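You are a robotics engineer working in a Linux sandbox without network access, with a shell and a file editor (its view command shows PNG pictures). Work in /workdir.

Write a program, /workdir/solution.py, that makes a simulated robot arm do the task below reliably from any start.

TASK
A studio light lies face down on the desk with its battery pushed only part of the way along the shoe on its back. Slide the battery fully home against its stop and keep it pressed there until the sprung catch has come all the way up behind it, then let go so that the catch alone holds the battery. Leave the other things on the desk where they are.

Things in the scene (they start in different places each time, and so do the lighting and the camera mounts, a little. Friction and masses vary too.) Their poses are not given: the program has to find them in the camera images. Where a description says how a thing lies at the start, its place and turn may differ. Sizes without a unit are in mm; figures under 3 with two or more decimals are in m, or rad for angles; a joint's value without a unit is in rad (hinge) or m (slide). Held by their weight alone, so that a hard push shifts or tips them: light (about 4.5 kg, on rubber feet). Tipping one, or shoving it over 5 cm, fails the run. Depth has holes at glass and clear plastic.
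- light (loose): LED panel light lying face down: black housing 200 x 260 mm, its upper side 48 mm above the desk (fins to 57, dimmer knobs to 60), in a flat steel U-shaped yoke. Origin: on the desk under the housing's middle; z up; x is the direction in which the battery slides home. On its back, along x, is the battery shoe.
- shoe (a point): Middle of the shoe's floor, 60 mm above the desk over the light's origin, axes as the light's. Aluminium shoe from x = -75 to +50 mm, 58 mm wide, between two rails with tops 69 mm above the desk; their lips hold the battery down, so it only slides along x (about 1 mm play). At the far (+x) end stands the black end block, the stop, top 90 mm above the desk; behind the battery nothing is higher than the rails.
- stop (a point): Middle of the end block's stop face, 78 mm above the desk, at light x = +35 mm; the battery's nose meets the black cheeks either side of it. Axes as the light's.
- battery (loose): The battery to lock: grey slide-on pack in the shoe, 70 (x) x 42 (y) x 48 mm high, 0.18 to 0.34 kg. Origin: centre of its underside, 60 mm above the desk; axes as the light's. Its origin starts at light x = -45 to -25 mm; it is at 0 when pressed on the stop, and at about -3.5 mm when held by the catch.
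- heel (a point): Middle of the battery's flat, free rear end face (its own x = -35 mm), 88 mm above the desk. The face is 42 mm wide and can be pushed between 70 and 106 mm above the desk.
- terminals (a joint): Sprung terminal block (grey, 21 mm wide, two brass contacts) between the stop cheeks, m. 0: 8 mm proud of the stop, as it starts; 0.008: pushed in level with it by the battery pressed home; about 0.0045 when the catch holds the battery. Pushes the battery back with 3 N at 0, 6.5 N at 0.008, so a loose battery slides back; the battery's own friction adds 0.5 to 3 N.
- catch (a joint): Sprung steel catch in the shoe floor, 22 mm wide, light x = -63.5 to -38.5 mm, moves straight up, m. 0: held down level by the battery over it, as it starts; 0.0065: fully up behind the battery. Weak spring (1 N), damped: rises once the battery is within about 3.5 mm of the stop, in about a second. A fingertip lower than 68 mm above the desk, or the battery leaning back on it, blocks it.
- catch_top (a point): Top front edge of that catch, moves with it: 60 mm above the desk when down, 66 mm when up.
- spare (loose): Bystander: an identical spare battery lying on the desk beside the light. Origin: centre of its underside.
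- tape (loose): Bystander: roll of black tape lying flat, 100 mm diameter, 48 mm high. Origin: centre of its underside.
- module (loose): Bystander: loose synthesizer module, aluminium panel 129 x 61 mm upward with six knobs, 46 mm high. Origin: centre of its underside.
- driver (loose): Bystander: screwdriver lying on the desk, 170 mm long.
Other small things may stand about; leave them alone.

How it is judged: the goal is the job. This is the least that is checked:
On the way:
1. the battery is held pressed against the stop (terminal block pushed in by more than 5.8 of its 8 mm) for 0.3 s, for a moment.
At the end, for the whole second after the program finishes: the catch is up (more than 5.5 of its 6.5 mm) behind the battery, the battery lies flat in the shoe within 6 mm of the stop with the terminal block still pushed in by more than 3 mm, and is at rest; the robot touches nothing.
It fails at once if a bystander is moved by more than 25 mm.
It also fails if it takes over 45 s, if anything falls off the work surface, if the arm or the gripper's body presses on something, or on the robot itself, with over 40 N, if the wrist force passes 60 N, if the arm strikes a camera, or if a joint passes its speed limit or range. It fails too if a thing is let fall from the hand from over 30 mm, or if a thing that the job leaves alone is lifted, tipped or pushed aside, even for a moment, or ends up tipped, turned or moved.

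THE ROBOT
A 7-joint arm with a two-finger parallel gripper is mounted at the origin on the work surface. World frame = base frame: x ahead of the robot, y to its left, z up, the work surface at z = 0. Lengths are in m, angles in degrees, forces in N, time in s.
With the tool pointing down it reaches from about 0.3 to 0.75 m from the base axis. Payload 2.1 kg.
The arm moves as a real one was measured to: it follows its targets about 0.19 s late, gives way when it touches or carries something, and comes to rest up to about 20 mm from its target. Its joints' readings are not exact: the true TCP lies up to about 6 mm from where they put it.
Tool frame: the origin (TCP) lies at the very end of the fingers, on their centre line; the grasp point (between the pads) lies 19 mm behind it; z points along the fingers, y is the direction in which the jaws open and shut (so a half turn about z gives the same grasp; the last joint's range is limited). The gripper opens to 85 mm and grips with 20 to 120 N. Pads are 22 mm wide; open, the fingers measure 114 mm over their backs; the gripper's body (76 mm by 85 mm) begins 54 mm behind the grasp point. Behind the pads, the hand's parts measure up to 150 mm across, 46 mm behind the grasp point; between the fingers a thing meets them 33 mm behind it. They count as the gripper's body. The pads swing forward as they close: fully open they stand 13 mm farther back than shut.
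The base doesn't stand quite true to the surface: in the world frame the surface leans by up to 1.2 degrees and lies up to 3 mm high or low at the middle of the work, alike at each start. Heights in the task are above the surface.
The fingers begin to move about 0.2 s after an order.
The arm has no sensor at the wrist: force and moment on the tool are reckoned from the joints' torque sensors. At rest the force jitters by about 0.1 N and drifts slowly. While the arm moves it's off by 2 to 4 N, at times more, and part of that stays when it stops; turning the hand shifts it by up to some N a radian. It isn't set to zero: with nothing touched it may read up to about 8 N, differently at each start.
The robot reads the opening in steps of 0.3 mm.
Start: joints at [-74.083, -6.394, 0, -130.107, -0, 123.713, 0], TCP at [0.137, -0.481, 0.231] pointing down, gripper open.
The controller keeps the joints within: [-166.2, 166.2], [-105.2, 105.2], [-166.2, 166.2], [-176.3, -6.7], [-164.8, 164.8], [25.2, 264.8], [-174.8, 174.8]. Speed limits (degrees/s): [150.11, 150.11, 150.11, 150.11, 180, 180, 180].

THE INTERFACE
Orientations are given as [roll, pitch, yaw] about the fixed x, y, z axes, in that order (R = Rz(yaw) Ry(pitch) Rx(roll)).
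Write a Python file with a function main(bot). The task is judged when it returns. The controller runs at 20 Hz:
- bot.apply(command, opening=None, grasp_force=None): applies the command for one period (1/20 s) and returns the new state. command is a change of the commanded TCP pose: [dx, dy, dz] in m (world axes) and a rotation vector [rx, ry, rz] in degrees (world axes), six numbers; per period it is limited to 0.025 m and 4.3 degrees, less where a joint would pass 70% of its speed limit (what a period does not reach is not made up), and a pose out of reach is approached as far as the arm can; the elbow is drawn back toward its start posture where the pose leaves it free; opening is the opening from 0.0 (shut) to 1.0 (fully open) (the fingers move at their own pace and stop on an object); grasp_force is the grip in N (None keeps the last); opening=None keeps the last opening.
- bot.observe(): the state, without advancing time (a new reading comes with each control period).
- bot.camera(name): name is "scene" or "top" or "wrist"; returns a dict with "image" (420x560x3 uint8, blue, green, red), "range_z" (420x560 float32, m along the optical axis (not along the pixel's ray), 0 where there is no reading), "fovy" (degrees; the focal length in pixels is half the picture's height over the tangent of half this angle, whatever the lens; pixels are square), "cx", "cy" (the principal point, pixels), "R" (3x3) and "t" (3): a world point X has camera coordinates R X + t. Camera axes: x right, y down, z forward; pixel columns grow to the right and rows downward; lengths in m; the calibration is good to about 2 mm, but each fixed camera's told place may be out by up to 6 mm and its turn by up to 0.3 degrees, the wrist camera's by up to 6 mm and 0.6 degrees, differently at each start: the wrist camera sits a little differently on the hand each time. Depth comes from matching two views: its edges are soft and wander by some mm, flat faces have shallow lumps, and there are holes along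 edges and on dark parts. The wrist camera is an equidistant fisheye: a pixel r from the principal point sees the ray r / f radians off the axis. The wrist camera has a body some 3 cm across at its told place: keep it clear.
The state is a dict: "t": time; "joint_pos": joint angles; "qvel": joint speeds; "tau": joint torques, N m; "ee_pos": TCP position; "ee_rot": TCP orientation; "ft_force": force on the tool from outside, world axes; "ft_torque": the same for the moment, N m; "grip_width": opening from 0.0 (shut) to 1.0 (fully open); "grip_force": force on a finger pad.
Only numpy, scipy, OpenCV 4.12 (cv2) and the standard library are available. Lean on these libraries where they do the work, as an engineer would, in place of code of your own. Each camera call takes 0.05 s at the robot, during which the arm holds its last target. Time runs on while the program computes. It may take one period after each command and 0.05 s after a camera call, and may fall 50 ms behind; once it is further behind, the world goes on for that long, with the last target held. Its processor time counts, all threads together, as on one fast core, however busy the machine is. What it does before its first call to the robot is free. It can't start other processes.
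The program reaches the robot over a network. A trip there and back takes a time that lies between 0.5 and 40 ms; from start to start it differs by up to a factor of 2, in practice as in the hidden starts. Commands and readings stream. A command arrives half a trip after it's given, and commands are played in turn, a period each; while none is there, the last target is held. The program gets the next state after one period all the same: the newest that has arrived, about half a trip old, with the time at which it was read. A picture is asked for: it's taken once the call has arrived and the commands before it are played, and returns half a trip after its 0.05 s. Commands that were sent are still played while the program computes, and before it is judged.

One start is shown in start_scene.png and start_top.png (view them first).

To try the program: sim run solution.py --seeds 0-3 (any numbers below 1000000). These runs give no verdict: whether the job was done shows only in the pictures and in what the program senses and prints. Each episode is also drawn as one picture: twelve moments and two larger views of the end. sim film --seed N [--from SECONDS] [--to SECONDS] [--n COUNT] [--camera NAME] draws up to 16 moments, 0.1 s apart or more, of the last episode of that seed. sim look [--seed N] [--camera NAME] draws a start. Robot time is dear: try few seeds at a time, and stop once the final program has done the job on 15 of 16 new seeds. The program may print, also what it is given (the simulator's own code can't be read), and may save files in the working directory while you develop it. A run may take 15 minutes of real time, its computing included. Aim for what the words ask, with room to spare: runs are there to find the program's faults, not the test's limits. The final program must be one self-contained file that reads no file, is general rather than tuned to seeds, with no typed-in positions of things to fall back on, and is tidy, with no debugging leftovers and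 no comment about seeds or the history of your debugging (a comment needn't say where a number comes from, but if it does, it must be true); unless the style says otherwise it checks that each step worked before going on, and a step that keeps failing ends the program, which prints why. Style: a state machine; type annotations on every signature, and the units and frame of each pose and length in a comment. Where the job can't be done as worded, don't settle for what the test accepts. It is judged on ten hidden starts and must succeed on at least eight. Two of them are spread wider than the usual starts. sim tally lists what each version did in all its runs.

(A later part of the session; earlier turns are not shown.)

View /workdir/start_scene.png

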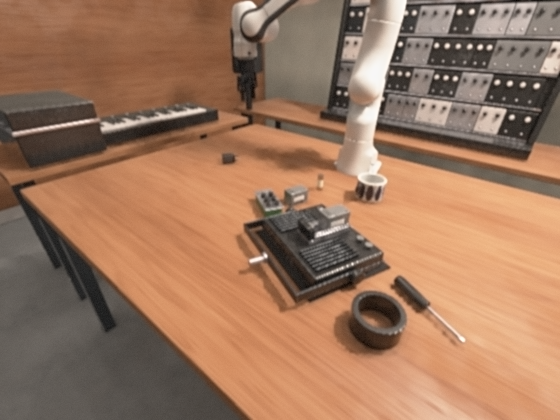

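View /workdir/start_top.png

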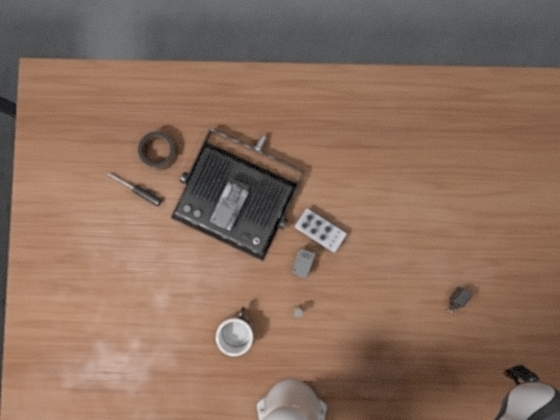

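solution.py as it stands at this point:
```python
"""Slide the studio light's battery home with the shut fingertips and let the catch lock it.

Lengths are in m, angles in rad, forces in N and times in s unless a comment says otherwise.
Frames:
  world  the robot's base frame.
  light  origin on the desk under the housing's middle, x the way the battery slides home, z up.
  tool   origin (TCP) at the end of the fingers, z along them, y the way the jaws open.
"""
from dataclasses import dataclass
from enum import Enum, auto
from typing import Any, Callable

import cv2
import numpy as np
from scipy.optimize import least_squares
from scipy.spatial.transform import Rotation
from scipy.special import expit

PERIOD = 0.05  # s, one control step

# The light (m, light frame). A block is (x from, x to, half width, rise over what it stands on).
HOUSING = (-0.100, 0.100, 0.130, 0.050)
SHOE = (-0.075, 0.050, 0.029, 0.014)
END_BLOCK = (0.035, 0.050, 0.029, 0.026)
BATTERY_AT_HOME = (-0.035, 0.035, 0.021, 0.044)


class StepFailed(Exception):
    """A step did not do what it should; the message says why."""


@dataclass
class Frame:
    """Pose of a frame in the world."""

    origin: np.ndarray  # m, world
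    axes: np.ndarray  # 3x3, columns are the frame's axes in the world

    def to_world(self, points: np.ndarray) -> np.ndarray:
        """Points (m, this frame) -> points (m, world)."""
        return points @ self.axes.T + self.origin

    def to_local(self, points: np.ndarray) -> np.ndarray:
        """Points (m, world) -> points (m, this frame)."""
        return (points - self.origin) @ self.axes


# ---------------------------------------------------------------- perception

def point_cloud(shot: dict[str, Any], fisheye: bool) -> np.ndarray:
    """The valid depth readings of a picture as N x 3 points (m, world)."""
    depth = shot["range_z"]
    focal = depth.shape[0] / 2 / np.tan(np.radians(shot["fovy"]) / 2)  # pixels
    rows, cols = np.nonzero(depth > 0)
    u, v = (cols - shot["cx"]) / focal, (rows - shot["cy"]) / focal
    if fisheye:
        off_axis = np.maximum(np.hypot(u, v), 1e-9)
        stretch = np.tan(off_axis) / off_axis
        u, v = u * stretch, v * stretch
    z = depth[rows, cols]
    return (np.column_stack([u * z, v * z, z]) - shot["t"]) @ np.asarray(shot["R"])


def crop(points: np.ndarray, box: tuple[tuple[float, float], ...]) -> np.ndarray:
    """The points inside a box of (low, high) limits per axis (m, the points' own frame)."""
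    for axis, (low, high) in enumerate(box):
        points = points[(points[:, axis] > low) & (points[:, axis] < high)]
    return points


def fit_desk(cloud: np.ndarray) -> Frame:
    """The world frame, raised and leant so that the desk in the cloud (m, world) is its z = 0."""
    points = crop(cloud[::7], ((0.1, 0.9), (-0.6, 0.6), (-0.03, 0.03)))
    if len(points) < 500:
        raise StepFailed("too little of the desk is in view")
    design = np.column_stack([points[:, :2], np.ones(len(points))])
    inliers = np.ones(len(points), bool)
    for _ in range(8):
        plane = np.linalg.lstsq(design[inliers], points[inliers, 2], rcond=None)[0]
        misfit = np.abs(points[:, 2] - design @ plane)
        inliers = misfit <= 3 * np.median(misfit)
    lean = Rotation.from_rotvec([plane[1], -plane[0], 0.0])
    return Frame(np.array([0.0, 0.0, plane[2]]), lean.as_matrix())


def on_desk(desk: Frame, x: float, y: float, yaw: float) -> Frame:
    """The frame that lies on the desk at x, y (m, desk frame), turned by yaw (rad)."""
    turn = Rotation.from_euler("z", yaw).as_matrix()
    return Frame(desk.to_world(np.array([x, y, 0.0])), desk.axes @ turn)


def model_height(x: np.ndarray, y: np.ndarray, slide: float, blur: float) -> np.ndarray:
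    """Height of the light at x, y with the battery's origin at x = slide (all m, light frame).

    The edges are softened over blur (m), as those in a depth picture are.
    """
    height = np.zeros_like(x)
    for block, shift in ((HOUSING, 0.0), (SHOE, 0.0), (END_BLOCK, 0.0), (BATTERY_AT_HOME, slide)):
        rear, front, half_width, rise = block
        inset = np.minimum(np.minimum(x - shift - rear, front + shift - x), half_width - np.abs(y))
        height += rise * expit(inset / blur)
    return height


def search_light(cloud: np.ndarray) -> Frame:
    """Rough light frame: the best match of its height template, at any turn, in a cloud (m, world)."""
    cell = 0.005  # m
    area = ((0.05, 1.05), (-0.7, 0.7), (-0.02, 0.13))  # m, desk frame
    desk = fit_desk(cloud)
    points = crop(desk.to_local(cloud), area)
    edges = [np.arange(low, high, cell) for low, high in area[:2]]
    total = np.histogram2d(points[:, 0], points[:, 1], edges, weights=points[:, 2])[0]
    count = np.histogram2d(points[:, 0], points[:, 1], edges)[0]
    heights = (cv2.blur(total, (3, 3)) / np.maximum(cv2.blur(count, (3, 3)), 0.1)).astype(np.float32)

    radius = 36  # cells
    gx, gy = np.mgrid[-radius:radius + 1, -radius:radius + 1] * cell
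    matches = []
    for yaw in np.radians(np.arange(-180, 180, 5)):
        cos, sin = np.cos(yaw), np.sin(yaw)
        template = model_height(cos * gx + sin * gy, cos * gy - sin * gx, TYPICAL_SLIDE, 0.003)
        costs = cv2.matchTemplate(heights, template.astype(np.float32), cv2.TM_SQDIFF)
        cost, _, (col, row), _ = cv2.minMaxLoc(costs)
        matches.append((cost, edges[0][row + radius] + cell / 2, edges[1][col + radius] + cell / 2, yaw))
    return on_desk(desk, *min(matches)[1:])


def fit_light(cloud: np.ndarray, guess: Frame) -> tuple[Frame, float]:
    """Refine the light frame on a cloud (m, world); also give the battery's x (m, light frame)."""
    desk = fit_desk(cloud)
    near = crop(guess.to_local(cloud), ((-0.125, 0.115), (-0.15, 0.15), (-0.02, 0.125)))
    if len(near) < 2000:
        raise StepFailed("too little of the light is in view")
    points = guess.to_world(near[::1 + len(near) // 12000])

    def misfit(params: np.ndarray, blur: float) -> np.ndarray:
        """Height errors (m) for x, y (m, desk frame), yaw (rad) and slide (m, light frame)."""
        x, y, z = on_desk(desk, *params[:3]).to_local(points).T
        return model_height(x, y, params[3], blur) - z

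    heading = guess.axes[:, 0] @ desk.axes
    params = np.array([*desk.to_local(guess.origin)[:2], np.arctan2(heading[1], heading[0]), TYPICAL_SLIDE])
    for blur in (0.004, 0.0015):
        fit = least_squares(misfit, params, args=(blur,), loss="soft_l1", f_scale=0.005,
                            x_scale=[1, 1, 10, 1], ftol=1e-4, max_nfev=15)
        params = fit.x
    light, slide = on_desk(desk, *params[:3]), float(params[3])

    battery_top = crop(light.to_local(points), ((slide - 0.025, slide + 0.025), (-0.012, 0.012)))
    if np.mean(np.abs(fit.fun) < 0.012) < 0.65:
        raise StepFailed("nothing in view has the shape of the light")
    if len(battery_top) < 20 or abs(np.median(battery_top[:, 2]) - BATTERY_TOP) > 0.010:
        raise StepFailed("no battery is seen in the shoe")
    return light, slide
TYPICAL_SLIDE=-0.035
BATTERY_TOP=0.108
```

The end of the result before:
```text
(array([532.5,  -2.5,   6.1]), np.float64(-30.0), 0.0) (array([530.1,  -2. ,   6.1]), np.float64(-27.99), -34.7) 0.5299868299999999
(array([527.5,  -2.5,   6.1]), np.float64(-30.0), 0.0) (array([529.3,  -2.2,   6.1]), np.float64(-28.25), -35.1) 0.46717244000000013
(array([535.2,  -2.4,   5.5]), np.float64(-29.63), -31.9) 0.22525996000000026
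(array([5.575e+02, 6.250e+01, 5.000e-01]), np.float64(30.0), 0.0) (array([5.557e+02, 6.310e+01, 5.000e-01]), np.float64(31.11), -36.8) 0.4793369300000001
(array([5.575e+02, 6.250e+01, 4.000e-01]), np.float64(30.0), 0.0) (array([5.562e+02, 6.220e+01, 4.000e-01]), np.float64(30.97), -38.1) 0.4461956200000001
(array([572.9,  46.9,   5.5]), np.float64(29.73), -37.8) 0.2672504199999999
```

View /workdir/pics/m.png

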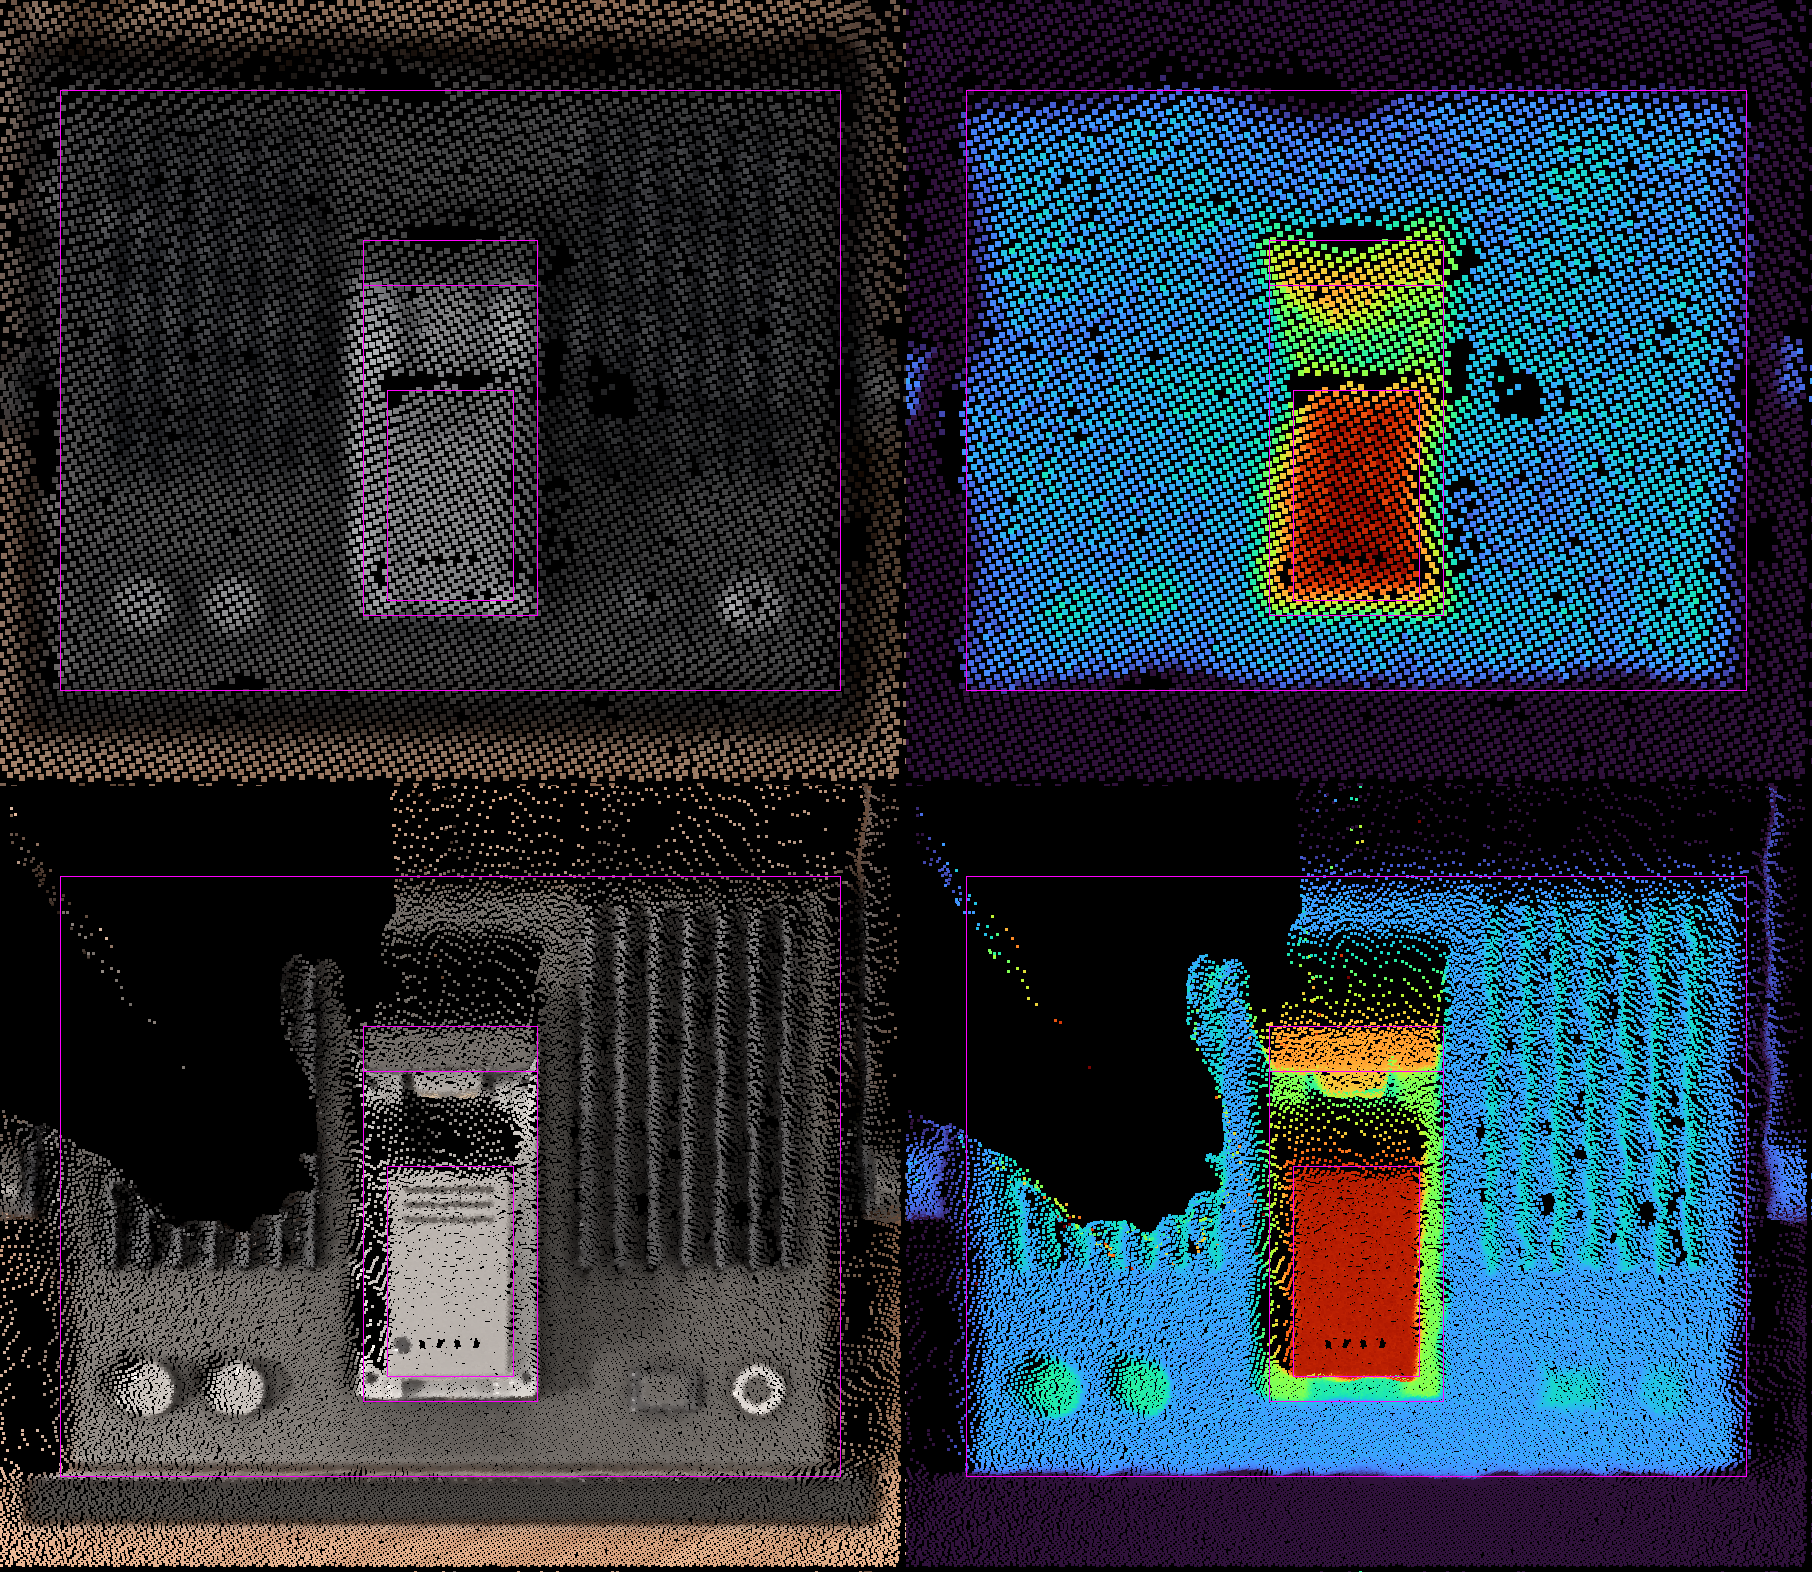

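```bash
cd /workdir; python3 - <<'E'
s=open('solution.py').read()
s=s.replace("TYPICAL_SLIDE=-0.035\nBATTERY_TOP=0.108\n","")
s=s.replace("""0.021, 0.044)
""","""0.021, 0.044)
BATTERY_TOP = 0.108  # m, light z
HEEL_AT_HOME = -0.035  # m, light x of the battery's rear face when it is on the stop
TEMPLATE_SLIDE = -0.035  # m, light x of the battery in the search template: mid starting range
CATCH_DOWN = 0.060  # m, light z of the catch's top when it is held down
CATCH_UP_RISE = 0.005  # m, least measured rise that counts as up (its travel is 0.0065)

# The hand.
PAD_HALF_WIDTH = 0.011  # m, along tool x
LEAN = np.radians(12)  # fingertips lead, so only their edge meets the heel and the catch is in view
SURVEY_POINT = np.array([0.010, 0.0, 0.180])  # m, light frame: TCP for looking at the whole shoe
CLEAR_HEIGHT = 0.150  # m, light z: TCP passes over the battery
PUSH_HEIGHT = 0.085  # m, light z of the TCP: middle of the heel, well above the catch
STANDOFF = 0.018  # m, gap between the pads and the heel on the way down

# The push. Spring and friction take up to 9.5 N and the force reading can be 4 N out.
PRESS_FORCE = 16.0  # N, along light x
FORCE_LIMIT = 28.0  # N, any direction: give up the push
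BUMP_FORCE = 12.0  # N, any direction: give up the way down
HOLD_TIME = 2.0  # s, twice what the catch needs

MAX_FAILURES = 3
LAST_RETRY_TIME = 26.0  # s, a later try would not be over within the 45 s allowed
""")
s=s.replace("gx, TYPICAL_SLIDE","gx, TEMPLATE_SLIDE")
s=s.replace("""    params = np.array([*desk.to_local(guess.origin)[:2], np.arctan2(heading[1], heading[0]), TYPICAL_SLIDE])
""","""    params = np.array([*desk.to_local(guess.origin)[:2], np.arctan2(heading[1], heading[0]),
                       np.median(tallest[:, 0])])
""")
s=s.replace("""    if len(near) < 2000:
        raise StepFailed("too little of the light is in view")
""","""    tallest = near[near[:, 2] > BATTERY_TOP - 0.012]
    if len(near) < 2000 or len(tallest) < 20:
        raise StepFailed("too little of the light and its battery is in view")
""")
s=s.replace("""    desk = fit_desk(cloud)
    near = crop(guess.to_local(cloud), ((-0.125, 0.115), (-0.15, 0.15), (-0.02, 0.125)))
""","""    desk = fit_desk(cloud)
    heading = guess.axes[:, 0] @ desk.axes
    start = [*desk.to_local(guess.origin)[:2], np.arctan2(heading[1], heading[0])]  # m, m, rad; desk frame
    guess = on_desk(desk, *start)
    near = crop(guess.to_local(cloud), ((-0.135, 0.125), (-0.16, 0.16), (-0.02, 0.125)))
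""")
s=s.replace("""    heading = guess.axes[:, 0] @ desk.axes
    params = np.array([*desk.to_local(guess.origin)[:2], np.arctan2(heading[1], heading[0]),
                       np.median(tallest[:, 0])])
""","""    params = np.array([*start, np.median(tallest[:, 0])])
""")
s+='''

def mount_error(cloud: np.ndarray, tool: Frame) -> np.ndarray:
    """How far off (m, tool x and y) the wrist camera's cloud (m, world) puts the shut fingers."""
    fingers = crop(tool.to_local(cloud), ((-0.025, 0.008), (-0.025, 0.025), (-0.030, -0.014)))
    if len(fingers) < 100:
        raise StepFailed("the wrist camera does not see the fingers")
    middle = np.percentile(fingers[:, 1], [10, 90]).mean()
    pad_face = np.median(fingers[np.abs(fingers[:, 1] - middle) < 0.005, 0])
    error = np.array([pad_face + PAD_HALF_WIDTH, middle, 0.0])
    if not np.linalg.norm(error) < 0.012:
        raise StepFailed("the wrist camera sees the fingers in the wrong place")
    return error


def catch_rise(cloud: np.ndarray, light: Frame) -> float:
    """How far the catch stands up (m, light z) in a cloud (m, world)."""
    points = light.to_local(cloud)
    top = crop(points, ((-0.056, -0.046), (-0.006, 0.006), (0.05, 0.075)))
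    housing = crop(points, ((-0.093, -0.083), (-0.03, 0.03), (0.038, 0.058)))
    if min(len(top), len(housing)) < 20:
        raise StepFailed("the catch is not in view")
    return float(np.median(top[:, 2]) - np.median(housing[:, 2]) - 0.012)


# -------------------------------------------------------------------- motion

class Arm:
    """The robot, with a record of the pose it was last told to take."""

    def __init__(self, bot: Any) -> None:
        self.bot = bot
        self.state = bot.observe()
        self.target = self.tool()  # commanded tool pose, world

    @property
    def time(self) -> float:
        """Time of the latest reading (s)."""
        return self.state["t"]

    @property
    def position(self) -> np.ndarray:
        """Measured TCP position (m, world)."""
        return np.array(self.state["ee_pos"])

    @property
    def force(self) -> np.ndarray:
        """Force on the tool (N, world axes), including the sensor's offset."""
        return np.array(self.state["ft_force"])

    def tool(self) -> Frame:
        """Measured tool pose (world)."""
        return Frame(self.position, Rotation.from_euler("xyz", self.state["ee_rot"], degrees=True).as_matrix())

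    def step(self, shift: np.ndarray = np.zeros(3), turn: np.ndarray = np.zeros(3)) -> None:
        """Shift (m, world) and turn (rotation vector, rad, world) the target for one period, jaws shut."""
        self.state = self.bot.apply([*shift, *np.degrees(turn)], opening=0.0)
        self.target = Frame(self.target.origin + shift, Rotation.from_rotvec(turn).as_matrix() @ self.target.axes)

    def rest(self, duration: float) -> np.ndarray:
        """Hold the target for a duration (s); give the mean force reading (N, world axes)."""
        readings = []
        for _ in range(round(duration / PERIOD)):
            self.step()
            readings.append(self.force)
        return np.mean(readings, axis=0)

    def glide(self, shift: np.ndarray, speed: float, turn: np.ndarray = np.zeros(3),
              guarded: bool = False) -> None:
        """Shift (m, world) and turn (rad, world) the target smoothly at a mean speed (m/s).

        A guarded move fails as soon as the hand bumps into something.
        """
        duration = max(np.linalg.norm(shift) / speed, np.linalg.norm(turn) / TURN_RATE, 0.25)
        eased = (1 - np.cos(np.linspace(0, np.pi, round(duration / PERIOD) + 1))) / 2
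        untouched = self.force
        for share in np.diff(eased):
            self.step(shift * share, turn * share)
            if guarded and np.linalg.norm(self.force - untouched) > BUMP_FORCE:
                raise StepFailed("the hand bumped into something")

    def move_to(self, goal: Frame, speed: float, guarded: bool = False) -> None:
        """Move the tool from rest towards a goal (world) at a mean speed (m/s), and wait for it."""
        tool = self.tool()
        turn = Rotation.from_matrix(goal.axes @ tool.axes.T).as_rotvec()
        self.glide(goal.origin - tool.origin, speed, turn, guarded)
        self.rest(0.35)

    def settle_at(self, goal: Frame, tolerance: float) -> None:
        """Correct the target until the TCP rests within a tolerance (m) of a nearby goal (world)."""
        for _ in range(5):
            if np.linalg.norm(goal.origin - self.position) < tolerance:
                return
            self.move_to(goal, 0.05, guarded=True)
        raise StepFailed("the arm does not reach its goal")


def pushing_pose(light: Frame, tcp: np.ndarray) -> Frame:
    """Tool pose (world) with its TCP at tcp (m, light frame), leaning for the push, camera behind."""
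    in_light = Rotation.from_euler("xy", [np.pi, -LEAN]).as_matrix()
    return Frame(light.to_world(tcp), light.axes @ in_light)


def tcp_at_heel(slide: float) -> float:
    """TCP x at which the pads touch a battery whose origin is at x = slide (both m, light frame)."""
    return slide + HEEL_AT_HOME - PAD_HALF_WIDTH * np.cos(LEAN)


# ------------------------------------------------------------- state machine

class State(Enum):
    FIND = auto()
    SURVEY = auto()
    LINE_UP = auto()
    SLIDE = auto()
    HOLD = auto()
    RELEASE = auto()
    INSPECT = auto()
    DONE = auto()
    FAILED = auto()


class Job:
    """One method per state; each checks its work and returns the next state or raises StepFailed."""

    light: Frame  # the light's frame, world
    slide: float  # m, light x of the battery's origin when last seen
    force_offset: np.ndarray  # N, world axes: the force reading just before the push

    def __init__(self, bot: Any) -> None:
        self.bot = bot
        self.arm = Arm(bot)
        self.camera_error = np.zeros(3)  # m, tool frame

    def run(self) -> None:
        """Step through the states; after a failed step, get clear and start over or give up."""
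        steps: dict[State, Callable[[], State]] = {
            State.FIND: self.find, State.SURVEY: self.survey, State.LINE_UP: self.line_up,
            State.SLIDE: self.slide_home, State.HOLD: self.hold, State.RELEASE: self.release,
            State.INSPECT: self.inspect,
        }
        state, failures = State.FIND, 0
        while state in steps:
            try:
                state = steps[state]()
            except StepFailed as reason:
                failures += 1
                self.report(f"{state.name} failed: {reason}")
                if state in (State.LINE_UP, State.SLIDE, State.HOLD):
                    self.withdraw()
                if failures >= MAX_FAILURES or self.arm.time > LAST_RETRY_TIME:
                    self.report(f"giving up after {failures} failed step(s), the last because {reason}")
                    state = State.FAILED
                else:
                    state = State.FIND if state is State.FIND else State.SURVEY

    def find(self) -> State:
        """Find the light from above."""
        cloud = point_cloud(self.bot.camera("top"), fisheye=False)
        self.light, self.slide = fit_light(cloud, search_light(cloud))
        return State.SURVEY

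    def survey(self) -> State:
        """Measure the light and the battery from close by, relative to the fingers."""
        self.look_at_shoe()
        self.report(f"battery is {-1000 * self.slide:.1f} mm from the stop")
        return State.LINE_UP

    def line_up(self) -> State:
        """Lower the fingertips behind the heel."""
        x = tcp_at_heel(self.slide) - STANDOFF  # m, light frame
        above = pushing_pose(self.light, np.array([x, 0.0, CLEAR_HEIGHT]))
        behind = pushing_pose(self.light, np.array([x, 0.0, PUSH_HEIGHT]))
        self.arm.move_to(above, 0.12)
        self.arm.settle_at(above, 0.005)
        self.arm.move_to(behind, 0.05, guarded=True)
        self.arm.settle_at(behind, 0.003)
        self.force_offset = self.arm.rest(0.4)
        return State.SLIDE

    def slide_home(self) -> State:
        """Push until the battery stands still under the full force where the stop should be."""
        deadline = self.arm.time + 10.0
        recent: deque[tuple[float, float]] = deque(maxlen=8)  # TCP x (m, light frame), push (N)
        while self.arm.time < deadline:
            recent.append(self.push())
            xs, forces = np.transpose(recent)
            if forces.min() > PRESS_FORCE - 2.0 and np.ptp(xs) < 0.001:
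                short = tcp_at_heel(0.0) - xs[-1]  # m
                if short > 0.006:
                    raise StepFailed(f"the battery sticks {1000 * short:.0f} mm short of the stop")
                self.report(f"battery pressed on the stop with {forces[-1]:.1f} N")
                return State.HOLD
        raise StepFailed("the battery did not come to rest on the stop")

    def hold(self) -> State:
        """Keep pressing until the catch is seen to be up."""
        for _ in range(2):
            for _ in range(round(HOLD_TIME / PERIOD)):
                self.push()
            rise = catch_rise(self.wrist_cloud(), self.light)
            if rise > CATCH_UP_RISE:
                self.report(f"catch is up by {1000 * rise:.1f} mm")
                return State.RELEASE
        raise StepFailed(f"the catch rose by only {1000 * rise:.1f} mm")

    def release(self) -> State:
        """Let go of the battery."""
        self.withdraw()
        if self.light.to_local(self.arm.position)[2] < BATTERY_TOP + 0.010:
            raise StepFailed("the hand did not get clear of the battery")
        return State.INSPECT

    def inspect(self) -> State:
        """Check that the catch alone holds the battery."""
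        rise = catch_rise(self.look_at_shoe(), self.light)
        finding = f"catch up by {1000 * rise:.1f} mm, battery {-1000 * self.slide:.1f} mm from the stop"
        if rise < CATCH_UP_RISE or self.slide < -0.007:
            raise StepFailed(f"the battery is not locked: {finding}")
        self.report(f"locked: {finding}")
        return State.DONE

    def push(self) -> tuple[float, float]:
        """Push along the shoe for one period; give the TCP's x (m, light frame) and the push (N)."""
        x, y, z = self.light.to_local(self.arm.position)
        load = (self.arm.force - self.force_offset) @ self.light.axes  # N, light axes
        if np.linalg.norm(load) > FORCE_LIMIT:
            raise StepFailed(f"the hand met {np.linalg.norm(load):.0f} N")
        if x > tcp_at_heel(0.0) + 0.010:
            raise StepFailed("the fingers went past the place of the stop")
        push = -load[0]
        forward = np.clip(0.0015 * (PRESS_FORCE - push), -0.01, 0.02)  # m/s
        velocity = np.array([forward, -1.0 * y, 1.0 * (PUSH_HEIGHT - z)])  # m/s, light axes
        if push > PRESS_FORCE - 4.0:
            velocity[1:] = 0.0  # friction pins the pads to the heel: steering would only load it sideways
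        self.arm.step(self.light.axes @ velocity * PERIOD)
        return x, push

    def withdraw(self) -> None:
        """Ease the fingers back from the heel, then lift them above the battery."""
        wound_up = (self.arm.target.origin - self.arm.position) @ self.light.axes[:, 0]  # m, light x
        self.arm.glide(-self.light.axes[:, 0] * (max(wound_up, 0.0) + STANDOFF), 0.03)
        self.arm.rest(0.2)
        height = self.light.to_local(self.arm.position)[2]  # m, light z
        self.arm.glide(self.light.axes[:, 2] * max(CLEAR_HEIGHT - height, 0.0), 0.1)
        self.arm.rest(0.3)

    def look_at_shoe(self) -> np.ndarray:
        """Update the light and the battery from over the shoe; give the wrist cloud (m, world)."""
        pose = pushing_pose(self.light, SURVEY_POINT)
        self.arm.move_to(pose, 0.2)
        self.arm.settle_at(pose, 0.015)
        self.arm.rest(0.4)
        cloud, tool = point_cloud(self.bot.camera("wrist"), fisheye=True), self.arm.tool()
        self.camera_error = mount_error(cloud, tool)
        cloud -= tool.axes @ self.camera_error
        self.light, self.slide = fit_light(cloud, self.light)
        return cloud

    def wrist_cloud(self) -> np.ndarray:
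        """A new wrist cloud (m, world), corrected for the camera's mount."""
        return point_cloud(self.bot.camera("wrist"), fisheye=True) - self.arm.tool().axes @ self.camera_error

    def report(self, message: str) -> None:
        """Print a message with the time."""
        print(f"[{self.arm.time:4.1f} s] {message}")


def main(bot: Any) -> None:
    """Lock the battery in the light's shoe."""
    Job(bot).run()
'''
s=s.replace("from dataclasses","from collections import deque\nfrom dataclasses")
s=s.replace("STANDOFF = 0.018","TURN_RATE = np.radians(40)  # rad/s, mean rate of turning the hand\nSTANDOFF = 0.018")
open('solution.py','w').write(s)
E
cat > devtail.py <<'E'


import pickle
class Proxy:
    def __init__(s,b): s.b=b;s.log=[];s.shots=[];s.job=None;s.last=None
    def observe(s): s.last=s.b.observe();return s.last
    def apply(s,c,**k):
        s.last=s.b.apply(c,**k);j=s.job
        s.log.append((s.last,np.array(c),(j.light.origin,j.light.axes,j.slide,j.camera_error,getattr(j,'force_offset',None)) if hasattr(j,'light') else None));return s.last
    def camera(s,n): c=s.b.camera(n);s.shots.append((n,len(s.log),s.last,c));return c
def main(bot):
    p=Proxy(bot);p.job=Job(p)
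    try: p.job.run()
    finally:
        p.apply([0]*6)
        n='data/run_%d.pkl'%int(abs(p.shots[0][3]['t'][0])*1e6);print(n)
        pickle.dump((p.log,p.shots),open(n,'wb'))
E
(cat solution.py devtail.py; echo MAX_FAILURES=1) > dev.py; sim run dev.py --seeds 1
```

```text
seed 1: ran (24.04 s, 0.2 s of it while the program computed)
  peaks (forces smoothed over 0.04 s; joint_speed as a share of its limit): {'wrist_N': 17.33, 'joint_speed': 0.22}
  printed:
    [ 4.5 s] battery is 37.3 mm from the stop
    [15.4 s] battery pressed on the stop with 14.5 N
    [19.5 s] HOLD failed: the catch rose by only 3.9 mm
    [22.7 s] giving up after 1 failed step(s), the last because the catch rose by only 3.9 mm
    data/run_61490.pkl
seed 1 drawn, picture: /workdir/pics/film_3_1.png
1 run
```

View /workdir/pics/film_3_1.png

```bash
cd /workdir; cat > an.py <<'E'
from solution import *
import pickle,sys
np.set_printoptions(precision=1,suppress=True,linewidth=200)
log,shots=pickle.load(open(sys.argv[1],'rb'))
cmd=log[0][0]['ee_pos'].copy()
for i,(s,c,j) in enumerate(log):
    cmd=cmd+c[:3]
    if j is None or i%5 or s['t']<4: continue
    L=Frame(j[0],j[1]); f=(s['ft_force']-(j[4] if j[4] is not None else 0))@L.axes
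    e=Rotation.from_matrix(L.axes.T@Rotation.from_euler('xyz',s['ee_rot'],degrees=True).as_matrix()).as_euler('xyz',degrees=True)
    print('%.2f'%s['t'],L.to_local(s['ee_pos'])*1e3,L.to_local(cmd)*1e3,f,e)
rows=[]
for n,i,s,c in shots:
    if n!='wrist':continue
    j=log[i][2];L=Frame(j[0],j[1]);R=Rotation.from_euler('xyz',s['ee_rot'],degrees=True).as_matrix()
    print(L.origin*1e3,j[3]*1e3)
    P=L.to_local(point_cloud(c,True)-R@j[3])*1e3
    a=np.full((420,1000,3),255,'u1')
    for x in range(-110,60,10): a[:,(x+110)*6]=210
    for z in range(50,111,10): a[min(419,(112-z)*6)]=210
    for sel,col in((abs(P[:,1])<5,(0,0,0)),(abs(abs(P[:,1])-25.5)<1,(0,0,255))):
        for p in P[sel]: cv2.circle(a,(int((p[0]+110)*6),int((112-p[2])*6)),0,col,-1)
    rows.append(np.hstack([c['image'],a]))
cv2.imwrite('pics/m.png',np.vstack(rows))
E
python3 an.py data/run_61490.pkl
```

View /workdir/pics/m.png

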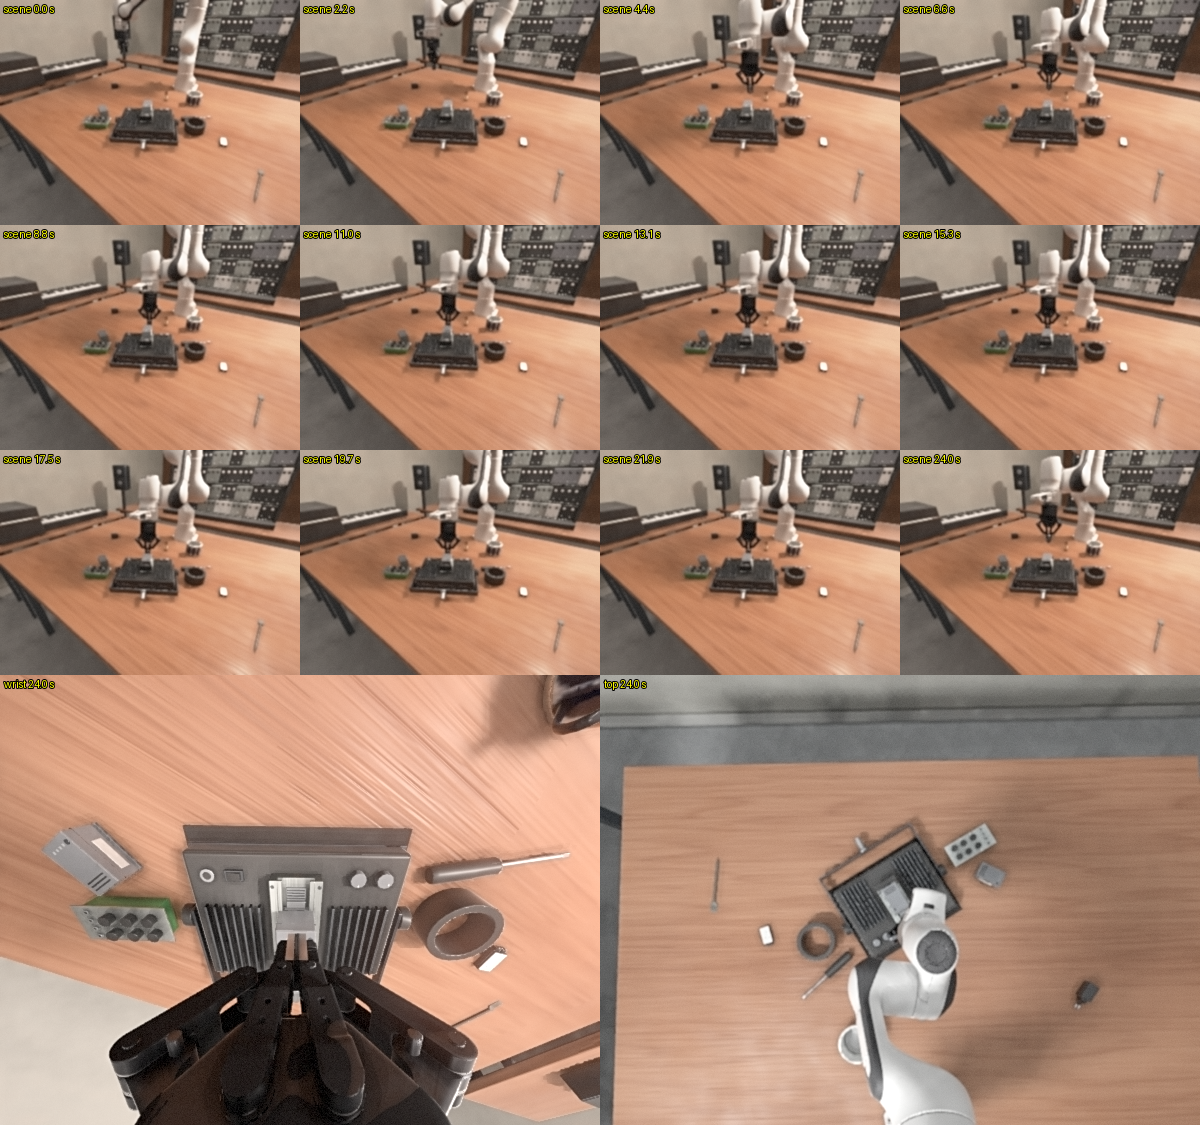

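```text
4.01 [ -0.1   3.6 178.3] [ 10.  -0. 180.] [ 1.8  6.1 -0.1] [-178.8  -11.6   -1.3]
4.26 [ -0.1   2.6 178.3] [ 10.  -0. 180.] [ 2.   6.1 -0.9] [-178.9  -11.6   -1.2]
4.65 [ -1.8  16.6 173.9] [  7.3  14.  175.3] [ 1.1  6.2 -1.1] [-178.3  -10.8    0.4]
4.90 [ -2.9  14.9 173.5] [-19.3   9.5 168.8] [1.9 6.  1.1] [-178.3  -10.7    0.5]
5.15 [-24.4   3.5 160.6] [-63.6   2.1 158.1] [4.1 5.3 2. ] [-178.9  -10.4    0.8]
5.40 [-66.5  -6.  147.8] [-90.2  -2.3 151.7] [2.1 3.1 2.2] [-179.5  -10.6    0.6]
5.65 [-92.7  -8.3 145.2] [-91.1  -2.5 151.5] [-0.1  5.4 -0.6] [179.8 -10.9   0.5]
5.90 [-94.5  -5.5 146.9] [-93.2  -0.2 152.7] [0.7 4.9 0.8] [179.7 -11.1   0.8]
6.15 [-96.1  -2.7 147.3] [-97.3   4.  155. ] [0.9 5.3 0. ] [179.9 -11.6   0.3]
6.40 [-100.1    0.6  149.7] [-97.3   4.  155. ] [-0.5  6.4  0.3] [179.9 -11.9   0.1]
6.65 [-100.7    0.9  150.2] [-97.4   4.  149.2] [2.1 5.7 0.1] [179.9 -12.1   0.1]
6.90 [-102.5    1.9  146.8] [-97.7   3.8 134.1] [2.8 5.2 0.1] [179.8 -12.3   0. ]
7.15 [-104.3    3.5  134.1] [-97.9   3.7 114.9] [1.4 4.2 1. ] [179.8 -12.6  -0. ]
7.40 [-104.9    4.1  114.6] [-98.2   3.5  98.4] [1.7 3.8 1. ] [180.  -12.7  -0.1]
7.65 [-104.9    4.2   98.1] [-98.3   3.5  90.5] [2.5 3.  0.5] [-179.9  -12.7   -0.1]
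7.90 [-105.4    4.2   90.3] [-98.3   3.5  90.3] [2.8 3.4 1.3] [-179.9  -12.6   -0.1]
8.15 [-105.4    4.    90.1] [-96.8   2.   88.5] [2.8 3.  2.2] [-179.9  -12.6   -0.1]
8.40 [-105.3    3.7   88.8] [-94.   -0.6  85.3] [2.2 3.4 2.1] [-179.9  -12.5   -0.1]
8.65 [-104.3    2.6   85.8] [-94.   -0.6  85.3] [1.4 4.4 1.7] [-179.8  -12.3   -0.2]
8.90 [-103.3    2.    85.6] [-90.8  -3.2  84.4] [0.7 4.8 2.4] [-179.8  -12.4   -0.2]
9.15 [-100.3    0.2   85.5] [-90.8  -3.2  84.4] [1.2 3.2 1.5] [-179.9  -12.4   -0. ]
9.40 [-99.8  -0.1  84.8] [-90.8  -3.2  84.4] [1.3 4.5 1.2] [-179.9  -12.4   -0. ]
9.65 [-99.8  -0.1  84.8] [-90.8  -3.2  84.4] [1.4 4.3 1.4] [-179.9  -12.4   -0. ]
9.90 [-99.1  -0.4  85. ] [-85.8  -3.2  84.5] [-1.   0.8 -0.7] [-180.   -12.4    0.1]
10.15 [-95.1  -1.2  85.5] [-80.8  -3.   84.4] [ 0.4 -0.9  0.1] [179.9 -12.5   0.5]
10.40 [-90.3  -1.8  85.3] [-75.8  -2.7  84.3] [ 0.4 -1.2 -0.6] [179.7 -12.5   0.8]
10.65 [-85.4  -2.1  85.1] [-70.8  -2.2  84.2] [ 1.4 -0.  -1.1] [179.7 -12.6   0.8]
10.90 [-81.6  -2.5  84.9] [-65.8  -1.6  84.3] [ 1.2 -1.1 -0.1] [179.6 -12.6   0.8]
11.15 [-77.3  -2.6  84.9] [-60.8  -1.   84.3] [ 0.5 -0.9 -1.9] [179.5 -12.6   0.8]
11.40 [-72.4  -2.6  84.8] [-55.8  -0.3  84.3] [-0.1 -1.2 -0.4] [179.4 -12.6   0.8]
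11.65 [-67.2  -2.3  84.7] [-50.8   0.3  84.4] [-0.3 -1.6 -1.2] [179.3 -12.7   0.8]
11.90 [-62.1  -1.9  84.7] [-45.8   0.8  84.4] [-1.4 -1.7 -1.7] [179.2 -12.7   0.8]
12.15 [-56.9  -1.6  84.6] [-40.8   1.3  84.5] [-1.1 -2.  -0.8] [179.1 -12.8   0.8]
12.40 [-52.7  -1.3  84.4] [-36.    1.7  84.6] [-5.9 -1.6  3.3] [179.1 -12.8   0.8]
12.65 [-52.2  -0.9  84.6] [-31.9   2.   84.8] [-5.4  0.6  3.6] [179.2 -12.5   0.7]
12.90 [-50.9  -0.9  84.6] [-28.2   2.2  84.9] [-5.8  0.8  3.1] [179.3 -12.3   0.7]
13.15 [-48.9  -0.9  84.6] [-24.6   2.4  85. ] [-7.5 -0.1  3.7] [179.4 -12.2   0.7]
13.40 [-47.2  -0.8  84.6] [-21.4   2.6  85.1] [-7.7 -0.3  4.5] [179.4 -12.1   0.6]
13.65 [-45.7  -0.7  84.6] [-18.2   2.8  85.2] [-7.6  0.2  4.1] [179.5 -11.9   0.6]
13.90 [-44.4  -0.4  84.6] [-15.1   3.   85.3] [-8.9  0.9  3. ] [179.5 -11.7   0.6]
14.15 [-44.3  -0.2  84.6] [-12.8   3.1  85.4] [-10.9  -0.2   4.1] [179.6 -11.6   0.6]
14.40 [-44.2  -0.1  84.7] [-11.1   3.1  85.4] [-12.6  -0.6   4.5] [179.6 -11.4   0.5]
14.65 [-44.2  -0.1  84.7] [-9.9  3.1 85.4] [-13.2  -0.4   4.7] [179.7 -11.3   0.5]
14.90 [-44.2  -0.1  84.7] [-8.9  3.1 85.4] [-13.5   0.2   4.9] [179.7 -11.2   0.5]
15.15 [-44.2  -0.1  84.7] [-8.1  3.1 85.4] [-14.6  -0.4   5.3] [179.7 -11.1   0.5]
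15.40 [-44.1  -0.2  84.7] [-7.6  3.1 85.4] [-14.5  -0.2   5.2] [179.7 -11.    0.5]
15.65 [-44.1  -0.1  84.7] [-7.1  3.1 85.4] [-15.   -0.4   5.1] [179.7 -11.    0.5]
15.90 [-44.1  -0.1  84.7] [-6.8  3.1 85.4] [-15.4   0.    5.1] [179.8 -11.    0.5]
16.15 [-44.1  -0.1  84.8] [-6.7  3.1 85.4] [-15.7  -0.    5.3] [179.8 -10.9   0.5]
16.40 [-44.1  -0.1  84.7] [-6.6  3.1 85.4] [-15.9  -0.    5.3] [179.8 -10.9   0.5]
16.65 [-44.1  -0.1  84.8] [-6.6  3.1 85.4] [-15.9   0.3   5.5] [179.8 -10.9   0.5]
16.90 [-44.1  -0.1  84.8] [-6.6  3.1 85.4] [-15.9   0.3   5.5] [179.8 -10.9   0.5]
17.15 [-44.1  -0.2  84.7] [-6.6  3.1 85.4] [-15.9   0.4   5.6] [179.8 -10.9   0.5]
17.40 [-44.1  -0.1  84.7] [-6.6  3.1 85.4] [-16.    0.4   5.7] [179.8 -10.9   0.5]
17.73 [-44.1  -0.2  84.8] [-6.6  3.1 85.4] [-15.9   0.5   5.6] [179.7 -10.9   0.5]
17.98 [-44.1  -0.2  84.8] [-6.5  3.1 85.4] [-15.9   0.8   5.6] [179.7 -10.9   0.5]
18.23 [-44.1  -0.2  84.8] [-6.5  3.1 85.4] [-16.    0.6   5.7] [179.7 -10.9   0.5]
18.48 [-44.1  -0.1  84.8] [-6.5  3.1 85.4] [-16.    0.6   5.8] [179.7 -10.8   0.5]
18.73 [-44.1  -0.2  84.7] [-6.5  3.1 85.4] [-16.    0.5   5.7] [179.7 -10.8   0.5]
18.98 [-44.1  -0.1  84.7] [-6.5  3.1 85.4] [-16.    0.5   5.7] [179.7 -10.8   0.5]
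19.23 [-44.1  -0.2  84.8] [-6.5  3.1 85.4] [-16.    0.4   5.7] [179.7 -10.8   0.5]
19.48 [-44.1  -0.1  84.7] [-6.5  3.1 85.4] [-16.    0.2   5.7] [179.7 -10.8   0.5]
19.82 [-44.1  -0.2  84.7] [-8.1  3.1 85.4] [-16.    0.5   5.7] [179.7 -10.8   0.5]
20.07 [-44.2  -0.2  84.7] [-14.2   3.1  85.4] [-15.4   1.1   5.6] [179.7 -10.8   0.5]
20.32 [-44.3  -0.2  84.7] [-24.    3.1  85.4] [-13.2   1.7   5.5] [179.8 -10.8   0.5]
20.57 [-44.6  -0.2  84.6] [-35.5   3.1  85.4] [-7.7  0.9  4.7] [179.8 -10.8   0.5]
20.82 [-45.5  -0.2  84.2] [-46.8   3.1  85.4] [-4.2 -0.6  3.1] [179.7 -11.2   0.2]
21.07 [-51.5   0.1  81.1] [-56.    3.1  85.4] [ 0.2 -1.4 -0.6] [179.7 -11.4   0.1]
21.32 [-58.2   0.9  78.3] [-61.2   3.1  85.4] [ 1.3 -0.1 -0.7] [179.8 -11.3   0.1]
21.57 [-62.8   1.1  79.1] [-62.1   3.1  85.4] [ 1.7 -0.3 -0.1] [179.8 -11.4   0.2]
21.82 [-63.9   1.6  79.8] [-62.1   3.1  93.1] [ 1.7  0.  -0.2] [179.8 -11.4   0.2]
22.07 [-60.7   0.1  88.9] [-62.1   3.1 128.5] [ 2.2 -0.7 -1.8] [179.4 -12.1   0.3]
22.32 [-59.3   2.2 122.3] [-62.1   3.1 155.1] [ 0.5  0.3 -1. ] [179.5 -12.8   0.9]
22.57 [-60.4   2.9 151.3] [-62.1   3.1 156. ] [0.6 1.2 0.8] [179.4 -13.3   1.1]
[567.2  51.5   5.2] [3.9 4.4 0. ]
[567.2  51.5   5.2] [3.9 4.4 0. ]
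[567.2  51.5   5.2] [3.9 4.4 0. ]
```

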